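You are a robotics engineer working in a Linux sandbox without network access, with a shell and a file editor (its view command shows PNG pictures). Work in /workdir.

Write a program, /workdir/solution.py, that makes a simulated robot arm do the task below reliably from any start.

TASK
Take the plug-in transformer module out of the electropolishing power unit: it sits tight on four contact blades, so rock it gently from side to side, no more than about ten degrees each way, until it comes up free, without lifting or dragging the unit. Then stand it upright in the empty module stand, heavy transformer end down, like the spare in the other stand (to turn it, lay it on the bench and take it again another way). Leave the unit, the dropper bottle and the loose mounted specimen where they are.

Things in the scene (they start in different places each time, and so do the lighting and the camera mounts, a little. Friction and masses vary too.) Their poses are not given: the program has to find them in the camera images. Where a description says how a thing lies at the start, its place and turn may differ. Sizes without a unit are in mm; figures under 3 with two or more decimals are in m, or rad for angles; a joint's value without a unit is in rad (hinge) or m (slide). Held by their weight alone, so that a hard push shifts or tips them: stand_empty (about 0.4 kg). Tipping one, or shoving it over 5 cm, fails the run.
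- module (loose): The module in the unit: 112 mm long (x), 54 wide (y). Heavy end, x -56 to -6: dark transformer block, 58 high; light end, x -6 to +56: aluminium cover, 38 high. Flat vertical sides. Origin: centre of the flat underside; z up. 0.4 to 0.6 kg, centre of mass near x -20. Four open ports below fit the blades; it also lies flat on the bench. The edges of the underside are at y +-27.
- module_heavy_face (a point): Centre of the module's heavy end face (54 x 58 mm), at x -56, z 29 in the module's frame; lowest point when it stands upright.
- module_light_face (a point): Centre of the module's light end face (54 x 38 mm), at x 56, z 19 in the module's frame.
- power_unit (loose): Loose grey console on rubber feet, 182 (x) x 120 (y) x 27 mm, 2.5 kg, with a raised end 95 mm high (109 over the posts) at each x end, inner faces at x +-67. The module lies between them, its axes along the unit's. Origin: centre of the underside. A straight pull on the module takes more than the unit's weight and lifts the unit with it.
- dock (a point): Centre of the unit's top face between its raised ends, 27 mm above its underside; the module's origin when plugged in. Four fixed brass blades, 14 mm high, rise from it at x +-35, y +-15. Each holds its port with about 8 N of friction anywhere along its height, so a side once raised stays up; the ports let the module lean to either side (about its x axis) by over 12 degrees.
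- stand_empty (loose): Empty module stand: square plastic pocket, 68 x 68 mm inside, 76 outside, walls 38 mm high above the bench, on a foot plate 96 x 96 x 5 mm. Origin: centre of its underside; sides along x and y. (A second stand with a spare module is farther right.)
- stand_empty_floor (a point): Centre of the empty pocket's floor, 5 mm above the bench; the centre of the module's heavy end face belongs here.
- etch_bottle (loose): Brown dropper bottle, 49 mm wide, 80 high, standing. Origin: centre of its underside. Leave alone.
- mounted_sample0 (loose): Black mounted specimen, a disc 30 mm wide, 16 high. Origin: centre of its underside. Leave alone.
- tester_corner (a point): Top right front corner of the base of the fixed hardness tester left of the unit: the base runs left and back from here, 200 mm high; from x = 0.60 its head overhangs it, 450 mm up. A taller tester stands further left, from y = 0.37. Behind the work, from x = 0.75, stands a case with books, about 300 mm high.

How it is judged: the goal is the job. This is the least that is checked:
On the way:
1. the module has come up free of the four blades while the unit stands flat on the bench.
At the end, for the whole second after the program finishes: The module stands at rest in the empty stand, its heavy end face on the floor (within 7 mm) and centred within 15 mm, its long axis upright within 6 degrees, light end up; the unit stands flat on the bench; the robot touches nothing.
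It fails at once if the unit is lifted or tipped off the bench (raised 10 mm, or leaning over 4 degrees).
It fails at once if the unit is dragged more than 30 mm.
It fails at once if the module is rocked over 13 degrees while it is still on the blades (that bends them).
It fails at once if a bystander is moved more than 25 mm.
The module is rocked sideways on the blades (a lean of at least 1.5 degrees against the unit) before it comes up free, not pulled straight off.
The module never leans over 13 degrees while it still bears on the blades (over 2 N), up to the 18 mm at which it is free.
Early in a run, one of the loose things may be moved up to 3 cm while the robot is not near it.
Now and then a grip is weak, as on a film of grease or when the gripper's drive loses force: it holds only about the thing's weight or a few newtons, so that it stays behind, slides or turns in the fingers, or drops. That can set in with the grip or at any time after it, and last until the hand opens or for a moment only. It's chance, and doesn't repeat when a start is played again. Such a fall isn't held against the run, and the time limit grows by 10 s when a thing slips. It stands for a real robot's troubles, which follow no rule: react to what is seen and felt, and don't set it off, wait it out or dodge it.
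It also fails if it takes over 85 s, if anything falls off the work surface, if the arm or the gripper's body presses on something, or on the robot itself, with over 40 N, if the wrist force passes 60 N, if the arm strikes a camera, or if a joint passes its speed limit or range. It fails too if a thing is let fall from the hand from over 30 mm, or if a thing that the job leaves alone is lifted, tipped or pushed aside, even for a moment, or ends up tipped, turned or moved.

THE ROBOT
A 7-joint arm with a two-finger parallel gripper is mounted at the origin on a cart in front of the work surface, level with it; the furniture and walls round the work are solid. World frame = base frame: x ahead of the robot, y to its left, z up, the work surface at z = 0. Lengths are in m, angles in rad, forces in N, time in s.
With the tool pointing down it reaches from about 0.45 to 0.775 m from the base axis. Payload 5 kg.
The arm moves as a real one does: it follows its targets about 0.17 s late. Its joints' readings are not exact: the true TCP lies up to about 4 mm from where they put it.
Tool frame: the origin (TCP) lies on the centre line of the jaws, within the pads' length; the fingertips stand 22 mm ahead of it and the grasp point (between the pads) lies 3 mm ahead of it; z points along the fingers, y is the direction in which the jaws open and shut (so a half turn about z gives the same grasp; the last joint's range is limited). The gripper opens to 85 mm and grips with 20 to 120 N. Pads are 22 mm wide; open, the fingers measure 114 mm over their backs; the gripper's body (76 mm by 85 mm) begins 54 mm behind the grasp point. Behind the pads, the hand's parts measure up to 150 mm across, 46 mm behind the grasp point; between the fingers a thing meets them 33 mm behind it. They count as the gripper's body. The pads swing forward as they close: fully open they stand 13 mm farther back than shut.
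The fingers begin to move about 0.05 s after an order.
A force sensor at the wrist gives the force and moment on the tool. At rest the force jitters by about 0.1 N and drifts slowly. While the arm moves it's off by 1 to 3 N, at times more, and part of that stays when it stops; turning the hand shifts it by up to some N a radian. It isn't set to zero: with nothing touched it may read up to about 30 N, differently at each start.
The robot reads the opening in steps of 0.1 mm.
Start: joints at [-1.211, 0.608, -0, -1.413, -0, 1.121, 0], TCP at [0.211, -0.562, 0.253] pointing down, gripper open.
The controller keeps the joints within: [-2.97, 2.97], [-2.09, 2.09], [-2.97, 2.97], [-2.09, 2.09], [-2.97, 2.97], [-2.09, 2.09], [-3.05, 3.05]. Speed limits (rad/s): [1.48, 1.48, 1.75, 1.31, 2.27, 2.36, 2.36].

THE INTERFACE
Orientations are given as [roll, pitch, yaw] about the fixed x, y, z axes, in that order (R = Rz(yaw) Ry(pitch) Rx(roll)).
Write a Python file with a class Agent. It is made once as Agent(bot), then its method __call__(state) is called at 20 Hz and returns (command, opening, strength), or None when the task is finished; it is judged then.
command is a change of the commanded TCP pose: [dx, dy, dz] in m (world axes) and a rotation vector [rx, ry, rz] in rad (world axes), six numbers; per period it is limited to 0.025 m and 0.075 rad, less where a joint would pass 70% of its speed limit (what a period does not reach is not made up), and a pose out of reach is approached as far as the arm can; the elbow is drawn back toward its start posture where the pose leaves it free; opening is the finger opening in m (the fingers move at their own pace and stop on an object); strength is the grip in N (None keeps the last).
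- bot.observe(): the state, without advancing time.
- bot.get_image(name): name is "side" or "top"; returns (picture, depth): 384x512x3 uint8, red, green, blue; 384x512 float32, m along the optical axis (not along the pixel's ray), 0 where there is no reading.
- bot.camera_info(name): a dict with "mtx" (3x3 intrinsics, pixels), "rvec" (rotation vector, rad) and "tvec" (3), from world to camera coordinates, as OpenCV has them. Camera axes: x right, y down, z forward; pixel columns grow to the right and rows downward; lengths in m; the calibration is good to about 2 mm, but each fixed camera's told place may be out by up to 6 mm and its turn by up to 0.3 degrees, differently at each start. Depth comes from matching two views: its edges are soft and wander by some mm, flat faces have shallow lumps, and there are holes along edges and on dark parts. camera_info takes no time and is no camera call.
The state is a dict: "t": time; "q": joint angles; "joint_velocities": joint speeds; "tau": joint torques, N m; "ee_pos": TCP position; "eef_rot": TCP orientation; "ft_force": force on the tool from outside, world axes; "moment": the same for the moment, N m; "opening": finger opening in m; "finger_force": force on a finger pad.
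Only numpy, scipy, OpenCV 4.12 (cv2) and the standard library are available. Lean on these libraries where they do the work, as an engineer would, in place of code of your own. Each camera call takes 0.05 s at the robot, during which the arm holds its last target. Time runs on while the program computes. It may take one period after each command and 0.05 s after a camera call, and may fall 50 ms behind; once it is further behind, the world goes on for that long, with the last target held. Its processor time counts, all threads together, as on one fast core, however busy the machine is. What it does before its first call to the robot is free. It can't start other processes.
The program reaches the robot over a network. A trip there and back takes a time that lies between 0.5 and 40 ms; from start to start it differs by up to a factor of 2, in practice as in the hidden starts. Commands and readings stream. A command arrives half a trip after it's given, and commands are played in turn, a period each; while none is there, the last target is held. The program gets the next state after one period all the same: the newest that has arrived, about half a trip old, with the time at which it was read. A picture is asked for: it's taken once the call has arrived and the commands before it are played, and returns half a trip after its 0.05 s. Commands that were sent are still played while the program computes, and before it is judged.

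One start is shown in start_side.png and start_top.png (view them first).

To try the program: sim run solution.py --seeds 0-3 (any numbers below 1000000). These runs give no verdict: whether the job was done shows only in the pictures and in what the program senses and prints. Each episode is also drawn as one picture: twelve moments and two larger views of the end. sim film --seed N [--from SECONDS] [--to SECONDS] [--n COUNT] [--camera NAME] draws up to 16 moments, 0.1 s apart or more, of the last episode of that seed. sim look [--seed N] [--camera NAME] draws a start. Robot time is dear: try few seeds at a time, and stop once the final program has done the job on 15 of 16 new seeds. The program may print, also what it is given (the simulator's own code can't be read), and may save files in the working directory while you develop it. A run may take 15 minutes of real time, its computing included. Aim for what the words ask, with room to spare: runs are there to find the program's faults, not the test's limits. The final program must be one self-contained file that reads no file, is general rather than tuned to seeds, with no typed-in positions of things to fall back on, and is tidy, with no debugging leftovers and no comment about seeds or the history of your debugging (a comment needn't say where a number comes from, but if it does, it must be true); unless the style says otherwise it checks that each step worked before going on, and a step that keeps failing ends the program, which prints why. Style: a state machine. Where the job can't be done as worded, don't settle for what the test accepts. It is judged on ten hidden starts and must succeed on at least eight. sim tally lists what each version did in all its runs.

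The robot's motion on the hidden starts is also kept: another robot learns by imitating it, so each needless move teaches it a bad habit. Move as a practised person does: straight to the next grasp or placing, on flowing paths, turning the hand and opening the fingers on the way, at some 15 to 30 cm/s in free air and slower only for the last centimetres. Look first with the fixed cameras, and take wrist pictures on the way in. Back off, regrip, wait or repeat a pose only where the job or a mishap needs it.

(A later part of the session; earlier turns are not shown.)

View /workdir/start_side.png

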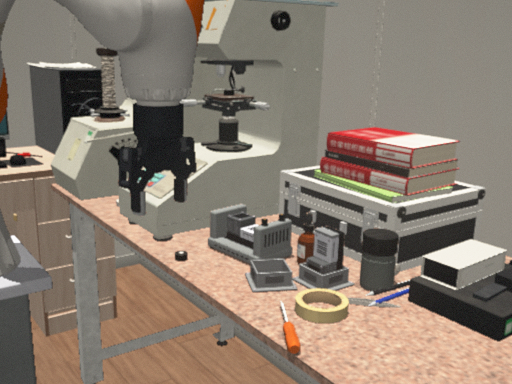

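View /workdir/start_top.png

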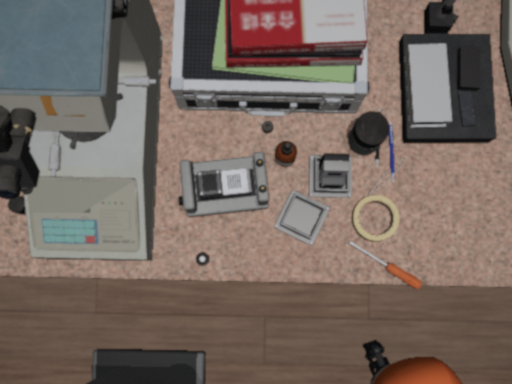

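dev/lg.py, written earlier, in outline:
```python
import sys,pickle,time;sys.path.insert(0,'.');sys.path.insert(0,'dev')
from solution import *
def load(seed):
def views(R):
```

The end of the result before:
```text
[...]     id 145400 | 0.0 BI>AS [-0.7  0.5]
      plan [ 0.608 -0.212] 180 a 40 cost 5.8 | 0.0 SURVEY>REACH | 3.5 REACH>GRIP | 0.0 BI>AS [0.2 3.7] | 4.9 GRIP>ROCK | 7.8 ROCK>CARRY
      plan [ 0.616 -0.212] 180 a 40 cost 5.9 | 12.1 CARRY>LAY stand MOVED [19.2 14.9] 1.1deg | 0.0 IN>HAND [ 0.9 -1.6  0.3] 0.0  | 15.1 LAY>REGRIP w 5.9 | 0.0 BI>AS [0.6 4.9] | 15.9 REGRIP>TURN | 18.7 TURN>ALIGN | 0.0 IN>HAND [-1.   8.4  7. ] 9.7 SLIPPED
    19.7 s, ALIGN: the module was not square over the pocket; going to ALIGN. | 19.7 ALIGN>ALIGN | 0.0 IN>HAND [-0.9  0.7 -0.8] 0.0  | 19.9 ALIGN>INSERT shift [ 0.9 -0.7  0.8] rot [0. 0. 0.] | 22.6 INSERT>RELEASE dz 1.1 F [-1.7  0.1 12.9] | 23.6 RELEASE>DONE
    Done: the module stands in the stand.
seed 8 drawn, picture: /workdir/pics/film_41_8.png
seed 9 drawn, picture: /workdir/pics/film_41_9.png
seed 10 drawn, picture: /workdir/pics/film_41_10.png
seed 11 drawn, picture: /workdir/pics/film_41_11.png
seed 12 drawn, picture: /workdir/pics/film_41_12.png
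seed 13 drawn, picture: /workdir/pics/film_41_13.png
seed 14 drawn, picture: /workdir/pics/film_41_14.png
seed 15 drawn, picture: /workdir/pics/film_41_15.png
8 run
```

```bash
cd /workdir; cat > dev/x.py <<'E'
from lg import *
for s in range(8,16):
    S=[r for r in load(s) if r[0]=='st'];w=[(round(r[2]['t'],2),r[1],round(r[2]['finger_force'])) for r in S if r[1] in('ROCK','CARRY','LAY','TURN','ALIGN','INSERT') and r[5]==0 and r[2]['finger_force']<70];print(s,w[:12],len(w),'cpu',[(r[1],round(r[7]*1e3)) for r in S if r[7]>.06])
V=views(load(8));o=[draw(v,[(LOADED_UNIT,V[2].unit,(0,0,255)),(LOADED_UNIT,V[4].unit,(0,255,0))],V[2].unit[:3,3]+UP*.04,4,56) for v in V[2:4]+V[6:7]]+[np.zeros((448,448,3),'u1')]
rows=[np.hstack(o)]
for s in(10,15):
    V=views(load(s));i=[k for k,v in enumerate(V) if v.state=='ALIGN'][0];T=as_frame(V[i].pose)@np.linalg.inv(V[i].grasp.hand);T2=as_frame(V[i].pose)@np.linalg.inv(V[i+2].grasp.hand)
    rows.append(np.hstack([draw(v,it,T[:3,3],7,32) for v in V[i:i+2] for it in([],[(MODULE,T,(0,0,255)),(MODULE,T2,(0,255,0))])]))
cv2.imwrite('pics/a.png',np.vstack(rows))
E
python3 dev/x.py; python3 dev/lg.py 9 5 6.2; python3 dev/lg.py 10 25 26.2
```

View /workdir/pics/a.png

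```text
8 [] 0 cpu [('REACH', 266), ('CARRY', 196), ('FETCH', 319), ('INSERT', 71)]
9 [] 0 cpu [('REACH', 363), ('CARRY', 245), ('INSERT', 68)]
10 [] 0 cpu [('REACH', 243), ('CARRY', 122), ('FETCH', 329), ('REGRIP', 63), ('INSERT', 85)]
11 [] 0 cpu [('REACH', 347), ('CARRY', 144)]
12 [] 0 cpu [('REACH', 245), ('CARRY', 182)]
13 [] 0 cpu [('REACH', 298), ('CARRY', 109)]
14 [] 0 cpu [('REACH', 269), ('CARRY', 146), ('INSERT', 64)]
15 [] 0 cpu [('REACH', 312), ('CARRY', 250)]
5.03 ROCK   [ 544.9 -301.2   63. ] [  1.1   0.  -45.3] [ 0.6  0.4 -0.7] F [-0.3  1.5  8.3] [ 0.42 -0.05 -0.03] 0 53.0 95/90 cpu0
5.08 ROCK   [ 544.5 -301.5   64. ] [  2.2   0.  -45.3] [ 1.   0.7 -1.8] F [-0.5  1.5  8.2] [ 0.42 -0.07 -0.05] 0 53.0 95/90 cpu0
5.13 ROCK   [ 544.1 -301.9   64.9] [  3.2   0.  -45.3] [ 1.4  1.  -2.6] F [-0.4  1.2  4.2] [0.08 0.01 0.12] 0 53.0 94/90 cpu0
5.18 ROCK   [ 543.8 -302.2   65.7] [  4.1   0.  -45.3] [ 1.6  1.4 -3.2] F [ 1.4 -0.3 -0.7] [-0.44  0.01  0.11] 0 53.0 94/90 cpu0
5.23 ROCK   [ 545.  -300.9   62.8] [  1.    0.  -45.3] [0. 0. 0.] F [ 1.4  0.9 -2.4] [-0.17  0.02  0.1 ] 72 53.8 24/90 cpu0
5.28 ROCK   [ 545.  -300.9   62.8] [  1.    0.  -45.3] [-0.3 -0.3  0.7] F [ 0.7  1.  -1.4] [-0.15  0.07  0.07] 72 53.9 14/90 cpu0
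5.33 ROCK   [ 545.  -300.9   62.8] [  1.    0.  -45.3] [-0.7 -0.8  1.4] F [-1.5 -1.6  0.9] [-0.09  0.05  0.03] 72 56.3 0/90 cpu0
5.38 ROCK   [ 545.  -301.    62.7] [  0.8   0.  -45.2] [-1.  -1.1  1.3] F [-0.8 -1.2  0.1] [-0.1   0.03  0.02] 72 63.3 0/90 cpu1
5.43 ROCK   [ 545.  -301.3   62.5] [  0.6   0.  -45.1] [-0.7 -0.3  1.1] F [ 0.5  0.5 -0.5] [-0.03 -0.03  0.02] 72 70.3 0/90 cpu0
5.48 ROCK   [ 545.  -301.7   62.3] [  0.3   0.  -44.9] [-0.3  0.5  1. ] F [ 0.2  0.6 -0.2] [-0.02 -0.03  0.02] 72 71.9 0/90 cpu0
5.53 ROCK   [ 545.  -301.9   62.1] [  0.1   0.  -44.7] [-0.2  0.9  0.9] F [0.  0.2 0.1] [-0.01 -0.04  0.03] 72 71.9 0/90 cpu0
5.58 ROCK   [ 545.  -302.1   62. ] [  0.    0.  -44.7] [-0.1  1.   0.8] F [0.1 0.2 0.1] [-0.02 -0.04  0.02] 72 71.9 0/90 cpu0
5.63 ROCK   [ 545.  -302.1   62. ] [  0.    0.  -44.7] [-0.1  0.8  0.6] F [-0.2  0.2  0.1] [-0.03 -0.03  0.02] 72 71.9 0/90 cpu0
5.68 ROCK   [ 545.  -302.1   62. ] [  0.    0.  -44.7] [-0.1  0.6  0.5] F [ 0.2 -0.1 -0. ] [-0.03 -0.04  0.  ] 72 71.9 0/90 cpu1
5.73 ROCK   [ 545.  -302.1   62. ] [  0.    0.  -44.7] [-0.1  0.4  0.3] F [-0.  -0.2  0. ] [-0.01 -0.03  0.02] 72 71.9 0/90 cpu0
5.78 GRIP   [ 545.  -302.1   62. ] [  0.    0.  -44.7] [-0.   0.2  0.2] F [0.5 0.1 0.1] [-0.02 -0.04  0.03] 71 71.9 0/20 cpu1
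5.83 GRIP   [ 545.  -302.1   62. ] [  0.    0.  -44.7] [-0.   0.1  0.1] F [ 0.1  0.3 -0.3] [ 0.   -0.05  0.03] 69 71.9 0/20 cpu0
5.88 GRIP   [ 545.  -302.1   62. ] [  0.    0.  -44.7] [-0.   0.1  0.1] F [-0.1  0.3 -0.2] [ 0.   -0.04  0.02] 68 70.9 0/20 cpu0
5.93 GRIP   [ 545.  -302.1   62. ] [  0.    0.  -44.7] [-0.   0.   0.1] F [-0.3  0.  -0.1] [-0.01 -0.04  0.02] 67 69.7 0/20 cpu1
5.98 GRIP   [ 545.  -302.1   62. ] [  0.    0.  -44.7] [-0.   0.   0.1] F [-0.   0.3 -0. ] [-0.02 -0.04  0.02] 66 68.3 0/20 cpu0
6.03 GRIP   [ 545.  -302.1   62. ] [  0.    0.  -44.7] [-0.1 -0.   0.1] F [-0.2  0.1 -0.1] [-0.01 -0.03  0.02] 64 67.0 0/20 cpu0
6.08 GRIP   [ 545.  -302.1   62. ] [  0.    0.  -44.7] [-0.1 -0.   0.1] F [-0.1  0.  -0. ] [-0.02 -0.03  0.02] 63 65.8 0/20 cpu0
6.13 GRIP   [ 545.  -302.1   62. ] [  0.    0.  -44.7] [-0.1 -0.   0.1] F [-0.2  0.3 -0.3] [-0.02 -0.05  0.03] 62 64.4 0/20 cpu0
6.18 GRIP   [ 545.  -302.1   62. ] [  0.    0.  -44.7] [-0.1 -0.   0.1] F [-0.2  0.1 -0.1] [-0.02 -0.05  0.03] 60 63.1 0/20 cpu0
25.00 INSERT [ 487.6 -445.8  129.8] [   0.   -53.3 -158.7] [-0.4  1.   7.1] F [-0.3  0.2 -4.7] [ 1.04 -1.87  0.51] 0 52.9 94/90 cpu0
25.05 INSERT [ 487.6 -445.8  128.6] [   0.   -53.3 -158.7] [-0.3  0.8  7. ] F [ 0.4  0.2 -4.5] [ 1.03 -1.9   0.5 ] 0 52.9 94/90 cpu0
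25.10 INSERT [ 487.6 -445.8  127.7] [   0.   -53.3 -158.7] [-0.2  0.5  6.3] F [ 0.2  0.1 -5.4] [ 1.06 -1.94  0.51] 0 52.9 94/90 cpu0
25.15 INSERT [ 487.6 -445.8  127. ] [   0.   -53.3 -158.7] [-0.1  0.4  5.3] F [ 0.3  0.1 -6. ] [ 1.05 -1.96  0.5 ] 0 52.9 94/90 cpu0
25.20 INSERT [ 487.6 -445.8  126.4] [   0.   -53.3 -158.7] [-0.1  0.2  4.4] F [-0.3  0.  -5.9] [ 1.07 -1.97  0.51] 0 52.9 94/90 cpu0
25.25 INSERT [ 487.6 -445.8  125.7] [   0.   -53.3 -158.7] [-0.1  0.2  3.8] F [-0.  -0.1 -5.7] [ 1.07 -1.98  0.49] 0 52.9 94/90 cpu1
25.30 INSERT [ 487.6 -445.8  125.1] [   0.   -53.3 -158.7] [-0.   0.1  3.3] F [ 0.1  0.1 -5.7] [ 1.08 -1.98  0.51] 0 52.9 94/90 cpu0
25.35 INSERT [ 487.6 -445.8  124.5] [   0.   -53.3 -158.7] [-0.   0.1  3. ] F [ 0.   0.1 -5.9] [ 1.07 -1.99  0.51] 0 52.9 94/90 cpu0
25.40 INSERT [ 487.6 -445.8  123.9] [   0.   -53.3 -158.7] [-0.   0.1  2.9] F [ 0.2  0.1 -5.6] [ 1.08 -1.99  0.51] 0 52.9 94/90 cpu0
25.45 INSERT [ 487.6 -445.8  123.3] [   0.   -53.3 -158.7] [-0.   0.1  2.8] F [ 0.2 -0.  -5.2] [ 1.07 -1.96  0.5 ] 0 52.9 94/90 cpu0
25.50 INSERT [ 487.6 -445.8  122.6] [   0.   -53.3 -158.7] [-0.   0.1  2.8] F [ 0.3 -0.1 -5. ] [ 1.08 -1.96  0.51] 0 52.9 94/90 cpu0
25.55 INSERT [ 487.6 -445.8  122. ] [   0.   -53.3 -158.7] [0.  0.  2.8] F [ 0.4 -0.  -5.7] [ 1.07 -1.98  0.5 ] 0 52.9 94/90 cpu0
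25.60 INSERT [ 487.6 -445.8  121.2] [   0.   -53.3 -158.7] [0.  0.1 2.9] F [ 0.4 -0.1 -5.4] [ 1.07 -1.97  0.51] 0 52.9 94/90 cpu0
25.65 INSERT [ 487.6 -445.8  120.3] [   0.   -53.3 -158.7] [0.  0.1 3.3] F [-0.   0.2 -5.2] [ 1.08 -1.97  0.5 ] 0 52.9 94/90 cpu1
25.70 INSERT [ 487.6 -445.8  118.9] [   0.   -53.3 -158.7] [-0.   0.1  4. ] F [-0.3  0.2 -5.4] [ 1.06 -1.98  0.5 ] 0 52.9 94/90 cpu0
25.75 INSERT [ 487.6 -445.8  122.3] [   0.   -53.3 -158.7] [-0.   0.1  0. ] F [ 0.9  0.2 -0.7] [ 0.87 -1.33  0.52] 0 52.9 95/90 cpu0
25.80 INSERT [ 487.6 -445.8  122.3] [   0.   -53.3 -158.7] [ 0.   0.  -0.4] F [2.6 1.  8.5] [ 0.54 -0.05  0.46] 0 52.9 95/90 cpu0
25.85 INSERT [ 487.6 -445.8  122.3] [   0.   -53.3 -158.7] [ 0.1  0.  -0.8] F [ 5.3  2.1 18. ] [0.16 1.32 0.44] 0 52.9 96/90 cpu0
25.90 INSERT [ 487.6 -445.8  122.4] [   0.   -53.3 -158.7] [ 0.   0.1 -0.8] F [ 2.5  1.8 11.7] [0.46 0.68 0.34] 0 52.9 96/90 cpu0
25.95 INSERT [ 487.6 -445.8  122.7] [   0.   -53.3 -158.7] [ 0.   0.  -0.9] F [0.7 1.4 6. ] [ 0.68 -0.06  0.34] 0 52.9 95/90 cpu2
26.00 INSERT [ 487.6 -445.8  123.7] [   0.   -53.3 -158.7] [-0.   0.  -1.7] F [0.2 0.8 3. ] [ 0.78 -0.51  0.4 ] 0 52.9 95/90 cpu0
26.05 INSERT [ 487.6 -445.8  125.6] [   0.   -53.3 -158.7] [-0.   0.  -3.5] F [-0.2  0.6  0.4] [ 0.83 -0.83  0.43] 0 52.9 95/90 cpu0
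26.10 INSERT [ 487.6 -445.8  127.7] [   0.   -53.3 -158.7] [-0.   0.  -5.5] F [-0.4  0.  -1.8] [ 0.87 -1.2   0.47] 0 52.9 95/90 cpu0
26.15 INSERT [ 487.6 -445.8  129.4] [   0.   -53.3 -158.7] [-0.   0.  -6.9] F [ 0.3 -0.  -5. ] [ 1.03 -1.86  0.51] 0 52.9 95/90 cpu0
26.20 INSERT [ 487.6 -445.8  130.2] [   0.   -53.3 -158.7] [-0.  0. -7.] F [ 0.3  0.1 -6.1] [ 1.09 -2.01  0.5 ] 0 52.9 95/90 cpu0
```

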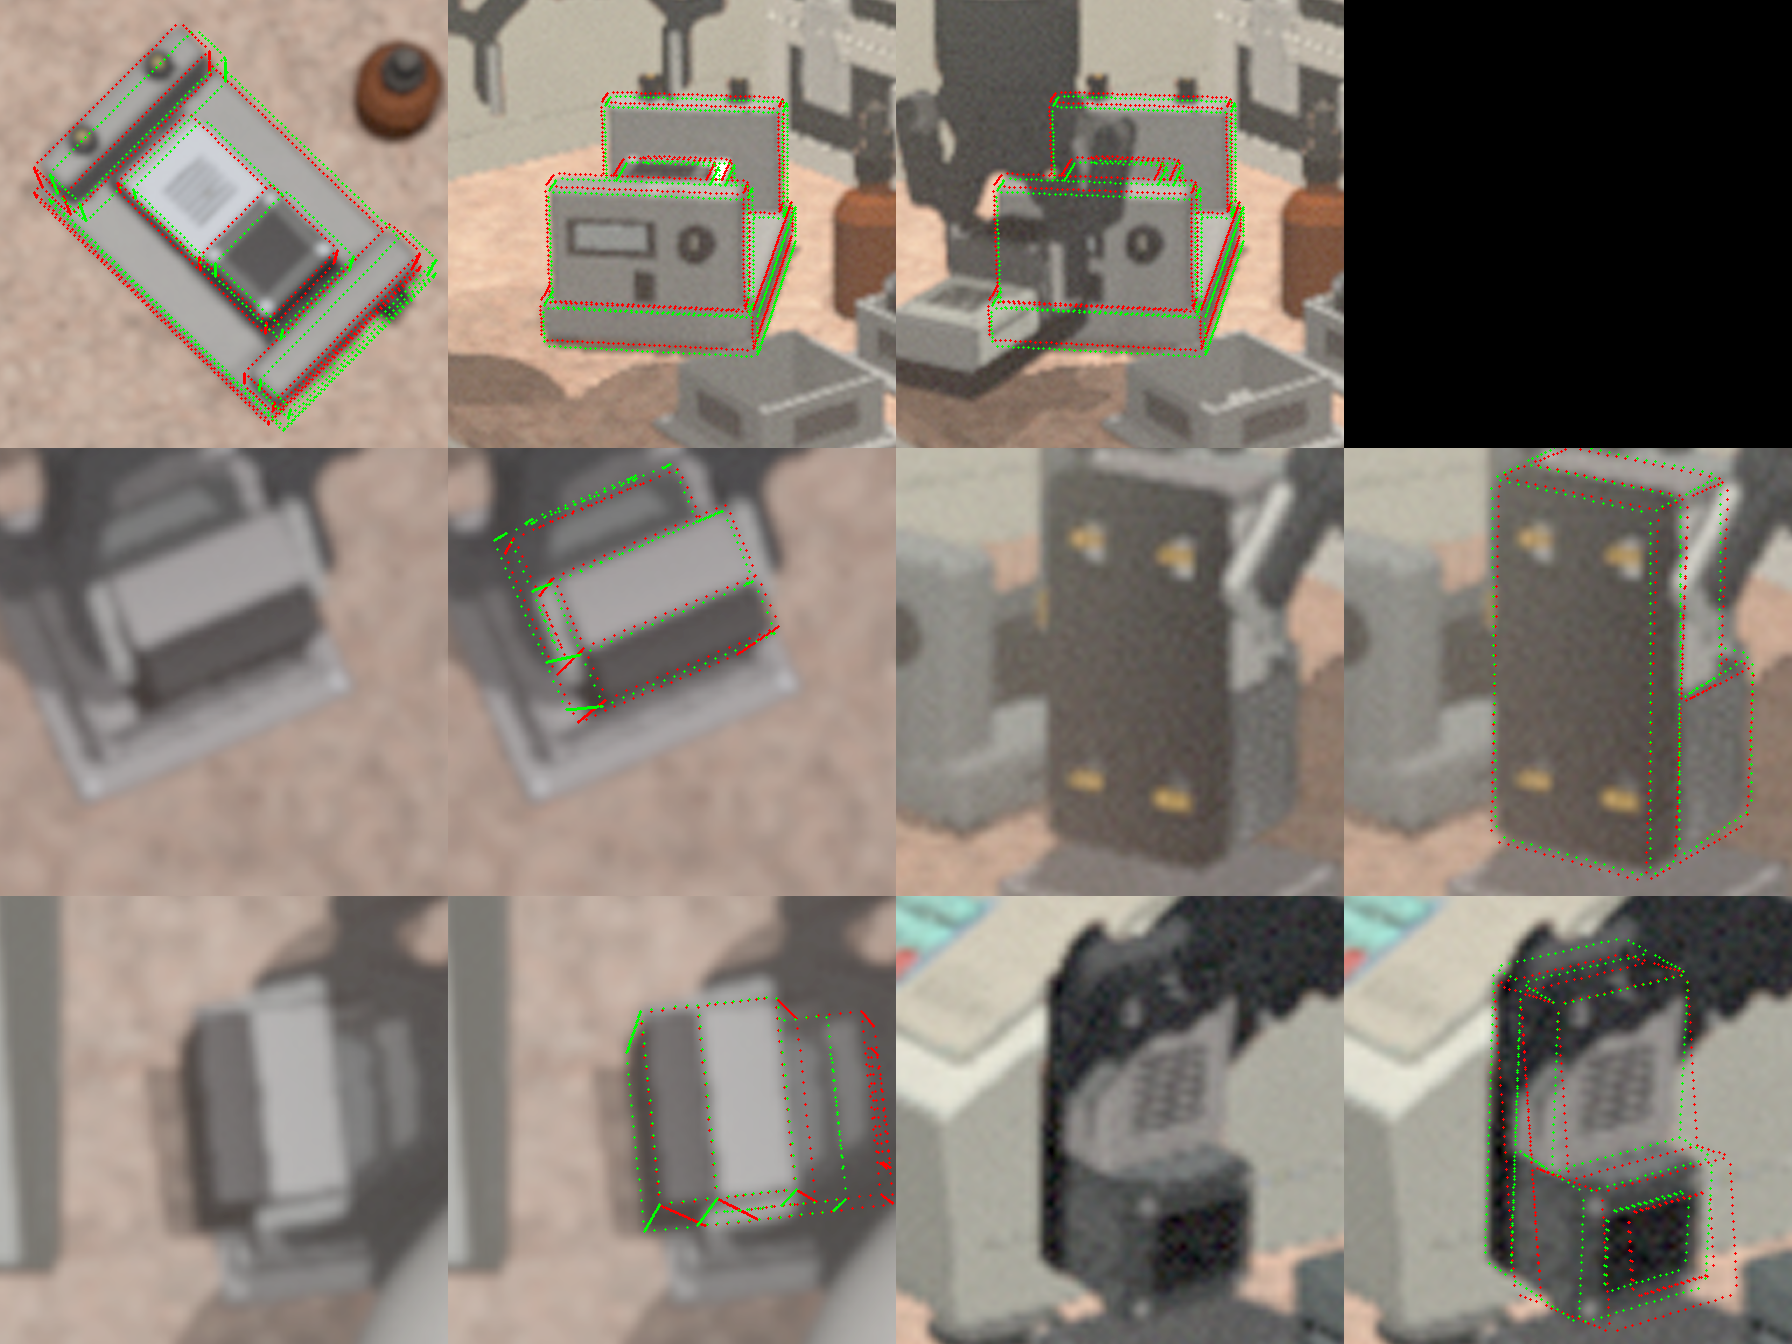

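```bash
cd /workdir; python3 dev/lg.py 15 15.8 18.6 2 | cut -c1-200; cat > dev/x.py <<'E'
from lg import *
for s in range(2,16):
    V=views(load(s))
    for i,v in enumerate(V):
      if (v.state,v.name) in(('ALIGN','top'),('LAY','side')) and (s>7 or v.state=='ALIGN'):
        W=V[i:i+2] if v.name=='top' else [v]
        hand=np.eye(4);hand[:3,3],hand[:3,:3],_,_=forward(W[-1].q);hand[:3,3]+=v.bias
        x=hand@np.linalg.inv(v.grasp.hand);jaws=hand[:3,1];slides=np.c_[np.array([np.cross(jaws,UP),UP,jaws]),np.zeros((3,3))]
        r=[];d=[]
        for a in (-12,-9,-6,-3,0,3,6,9,12):
            T=hand@frame(rpy=(0,np.radians(a),0))@np.linalg.inv(v.grasp.hand);f=fit_edges(W,MODULE,T,slides*MM,(2,.7),span=3,stiffness=.002);r.append(f.contrast);d.append(depth_score(W,f.pose[None])[0])
            if a==0:f0=f
        print(s,v.state,((f0.pose-x)[:3,3]*1e3).round(1),round(f0.shown,1),np.array(r),np.array(d)[::2])
E
python3 dev/x.py
```

```text
15.83 REGRIP [ 585.3 -210.7   25. ] [  0. -40.  -0.] [ 0.3 -0.1  0.3] F [ 0.1 -0.   5.3] [0.   0.12 0.04] 0 52.8 95/90 cpu0
15.93 TURN   [ 585.3 -210.7   26. ] [  0. -40.  -0.] [ 0.3 -0.1 -0.7] F [-0.1 -0.4  5.4] [-0.01  0.12  0.06] 0 52.8 95/90 cpu0
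16.03 TURN   [ 585.3 -210.7   30. ] [  0. -40.  -0.] [ 0.3 -0.1 -4.7] F [ 1.1 -0.6  1.9] [-0.06  0.39  0.03] 0 52.8 95/90 cpu0
16.13 TURN   [ 585.3 -210.7   36.7] [  0. -40.  -0.] [ -0.2   0.1 -10.8] F [-0.5 -0.1 -6.1] [0.1  1.78 0.09] 0 52.8 95/90 cpu0
16.23 TURN   [ 585.3 -210.7   45.9] [  0. -40.  -0.] [ -0.4   0.2 -17.3] F [-0.2  0.4 -6.5] [0.12 1.77 0.09] 0 52.8 95/90 cpu0
16.33 TURN   [ 585.2 -210.7   59.5] [  0.  -39.9  -0.1] [ -0.2   0.1 -25.4] F [-0.2  0.5 -6.3] [0.11 1.78 0.08] 0 52.8 95/90 cpu0
16.43 TURN   [ 584.4 -210.6   78.6] [  0.  -39.3  -0.7] [  0.6  -0.  -36.3] F [-0.4  0.2 -7.1] [0.12 1.8  0.09] 0 52.8 95/90 cpu0
16.53 TURN   [ 582.2 -210.3  100.8] [  0.  -37.6  -2.2] [  2.7  -0.4 -46.5] F [-0.7 -0.2 -7.2] [0.11 1.8  0.09] 0 52.8 95/90 cpu0
16.63 TURN   [ 578.8 -209.7  117.7] [  0.  -35.1  -4.6] [  5.3  -1.1 -46.8] F [-0.7 -0.  -6.6] [0.11 1.76 0.07] 0 52.8 95/90 cpu0
16.73 TURN   [ 575.3 -209.2  126.7] [  0.  -32.4  -7. ] [  7.1  -1.7 -36.3] F [-0.3  0.2 -4.9] [0.14 1.58 0.07] 0 52.8 94/90 cpu0
16.83 TURN   [ 571.9 -208.7  131.4] [  0.  -29.9  -9.4] [  7.5  -1.9 -24.1] F [-0.3 -0.2 -3.5] [0.2  1.49 0.07] 0 52.8 94/90 cpu0
16.93 TURN   [ 568.3 -208.2  133.9] [  0.  -27.2 -11.9] [  7.8  -1.8 -14.9] F [-1.  -0.3 -4.2] [0.26 1.43 0.07] 0 52.8 95/90 cpu0
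17.03 TURN   [ 563.9 -207.5  135.4] [  0.  -23.9 -15. ] [ 8.9 -1.7 -9.2] F [ 1.   0.4 -1.7] [0.18 0.73 0.  ] 0 52.8 95/90 cpu0
17.13 TURN   [ 558.2 -206.6  136.9] [  0.  -19.6 -19. ] [10.8 -1.8 -6.7] F [ 0.3  0.1 -4.3] [0.31 1.15 0.06] 0 52.8 100/90 cpu0
17.23 TURN   [ 551.5 -205.6  138.6] [  0.  -14.5 -23.7] [13.5 -2.1 -6.1] F [-0.8 -0.3 -5.5] [0.38 1.15 0.06] 0 52.8 100/90 cpu0
17.33 TURN   [ 544.4 -204.5  140.3] [  0.   -9.2 -28.6] [15.5 -2.3 -6.1] F [-1.1 -0.3 -5.3] [0.4  0.97 0.08] 0 52.8 99/90 cpu0
17.43 TURN   [ 537.2 -203.5  142.2] [  0.   -3.8 -33.6] [16.8 -2.5 -6.2] F [-0.6  0.3 -5.6] [0.4  0.79 0.06] 0 52.8 99/90 cpu0
17.53 TURN   [ 530.  -202.4  144. ] [  0.    1.6 -38.7] [17.4 -2.7 -6.1] F [-0.1  0.4 -5.3] [0.37 0.57 0.03] 0 52.8 99/90 cpu0
17.63 TURN   [ 522.7 -201.3  145.8] [ -0.    7.1 -43.8] [17.7 -2.9 -5.9] F [-0.1  0.7 -4.3] [0.29 0.37 0.04] 0 52.8 99/90 cpu0
17.73 TURN   [ 515.5 -200.2  147.7] [ -0.   12.5 -48.8] [17.7 -3.  -5.8] F [-0.1  0.7 -5.2] [0.17 0.16 0.03] 0 52.8 99/90 cpu0
17.83 TURN   [ 508.2 -199.1  149.5] [ -0.   18.  -53.9] [17.6 -3.  -5.7] F [ 0.4  0.1 -5.6] [ 0.02 -0.    0.01] 0 52.8 99/90 cpu0
17.93 TURN   [ 501.  -198.   151.3] [ -0.   23.5 -59. ] [17.5 -2.9 -5.7] F [ 0.1  0.4 -4.8] [-0.16 -0.18 -0.  ] 0 52.8 99/90 cpu1
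18.03 TURN   [ 493.7 -196.9  153.2] [ -0.   28.9 -64. ] [17.4 -2.8 -5.7] F [ 0.3  0.2 -4.4] [-0.35 -0.29 -0.01] 0 52.8 99/90 cpu0
18.13 TURN   [ 486.4 -195.8  154.9] [ -0.   34.4 -69.1] [17.3 -2.6 -5.6] F [ 0.4 -0.7 -5. ] [-0.57 -0.38 -0.03] 0 52.8 99/90 cpu0
18.23 TURN   [ 479.2 -194.7  156. ] [ -0.   39.8 -74.2] [17.2 -2.5 -4.8] F [ 0.7 -0.1 -5.4] [-0.83 -0.43 -0.01] 0 52.8 99/90 cpu0
18.33 TURN   [ 472.1 -193.6  153.8] [ -0.   45.2 -79.1] [17.  -2.3 -0.9] F [ 0.4 -0.5 -5.3] [-1.05 -0.42 -0.03] 0 52.8 99/90 cpu0
18.43 TURN   [ 467.1 -192.8  146.4] [ -0.   48.9 -82.6] [14.7 -2.   7.6] F [ 1.1 -0.8 -4.6] [-1.26 -0.36 -0.02] 0 52.8 99/90 cpu0
18.53 TURN   [ 465.7 -192.6  140.9] [ -0.   50.  -83.6] [ 9.1 -1.2 11.7] F [-0.1 -0.7 -4.7] [-1.44 -0.24  0.02] 0 52.8 100/90 cpu0
2 ALIGN [ 1.7 -1.7 -1.3] 1.0 [1.61 1.66 1.79 1.87 1.86 1.75 1.74 1.65 1.62] [0.32 0.54 0.71 0.42 0.08]
3 ALIGN [-3.3  0.7 -0.7] 1.0 [1.32 1.48 1.66 1.81 1.86 1.64 1.44 1.35 1.33] [0.25 0.29 0.26 0.26 0.28]
5 ALIGN [1.2 2.4 2. ] 0.8 [1.76 1.74 1.8  1.85 1.89 1.97 1.85 1.76 1.81] [-0.12  0.27  0.48  0.41  0.2 ]
6 ALIGN [ 0.6 -0.1 -1.3] 1.0 [1.57 1.64 1.73 1.77 1.78 1.82 1.78 1.64 1.58] [0.02 0.52 0.72 0.42 0.29]
7 ALIGN [-3.   0.4  0. ] 0.8 [1.64 1.64 1.85 1.96 1.93 1.83 1.68 1.51 1.51] [ 0.25  0.33  0.58  0.24 -0.01]
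8 LAY [-3.9  4.2  0.6] 1.0 [1.13 1.2  1.32 1.53 1.66 1.56 1.42 1.17 1.13] [0.09 0.45 0.47 0.57 0.26]
8 ALIGN [ 0.7  1.3 -0. ] 1.0 [1.45 1.53 1.66 1.83 1.88 1.84 1.7  1.56 1.42] [0.03 0.31 0.56 0.46 0.35]
9 LAY [-0.1  1.5  4. ] 0.6 [1.51 1.52 1.38 1.6  1.71 1.71 1.41 1.5  1.49] [0.13 0.25 0.33 0.32 0.19]
9 ALIGN [2.2 2.1 1.3] 0.9 [1.65 1.7  1.78 1.91 1.94 1.88 1.88 1.69 1.68] [-0.17  0.18  0.62  0.53  0.3 ]
10 LAY [1.3 2.  2. ] 0.9 [1.11 1.24 1.31 1.47 1.61 1.52 1.41 1.09 1.14] [0.16 0.38 0.66 0.47 0.18]
10 ALIGN [-1.9 -0.7  2. ] 1.0 [1.55 1.58 1.55 1.59 1.75 1.83 1.73 1.62 1.51] [-0.04  0.2   0.63  0.53  0.24]
11 LAY [-0.6  1.8  1.3] 0.4 [1.62 1.82 1.92 2.17 2.22 2.09 2.02 1.83 1.74] [-0.1  -0.02  0.04  0.08  0.04]
11 ALIGN [-2.6 -1.2 -2.1] 0.9 [1.79 1.89 1.94 1.93 2.01 1.97 1.96 1.92 1.93] [0.15 0.19 0.39 0.31 0.01]
12 LAY [-0.6  0.2  0.7] 0.9 [1.55 1.56 1.57 1.62 1.8  1.6  1.47 1.33 1.72] [ 0.07  0.44  0.64  0.62 -0.3 ]
12 ALIGN [-0.5 -2.3 -0.7] 1.0 [1.78 1.82 1.91 1.9  1.97 1.91 1.75 1.82 1.88] [ 0.3   0.58  0.74  0.44 -0.1 ]
13 LAY [ 2.6 -1.4  1.4] 0.9 [1.22 1.27 1.4  1.58 1.74 1.68 1.5  1.31 1.2 ] [0.29 0.51 0.56 0.5  0.3 ]
13 ALIGN [1.  1.8 0.6] 0.7 [1.99 1.96 1.97 1.88 1.99 1.97 1.98 2.01 1.9 ] [-0.2   0.21  0.54  0.44  0.25]
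14 LAY [1.4 4.1 0.6] 0.9 [1.28 1.27 1.45 1.73 1.81 1.59 1.41 1.25 1.15] [0.31 0.46 0.45 0.53 0.43]
14 ALIGN [1.2 4.7 2. ] 0.8 [1.42 1.52 1.65 1.78 1.84 1.73 1.62 1.47 1.23] [0.06 0.42 0.59 0.4  0.32]
15 LAY [2.  0.7 3.3] 0.8 [1.2  1.22 1.38 1.49 1.55 1.5  1.32 1.23 1.24] [0.34 0.47 0.5  0.47 0.26]
15 ALIGN [ 0.7  0.1 -0.1] 0.7 [1.48 1.53 1.51 1.52 1.44 1.63 1.64 1.8  1.71] [-0.34 -0.17  0.07  0.5   0.52]
15 ALIGN [ 0.7  0.1 -1.3] 0.8 [1.57 1.67 1.74 1.77 1.85 1.81 1.83 1.73 1.61] [-0.02  0.32  0.62  0.45  0.25]
```

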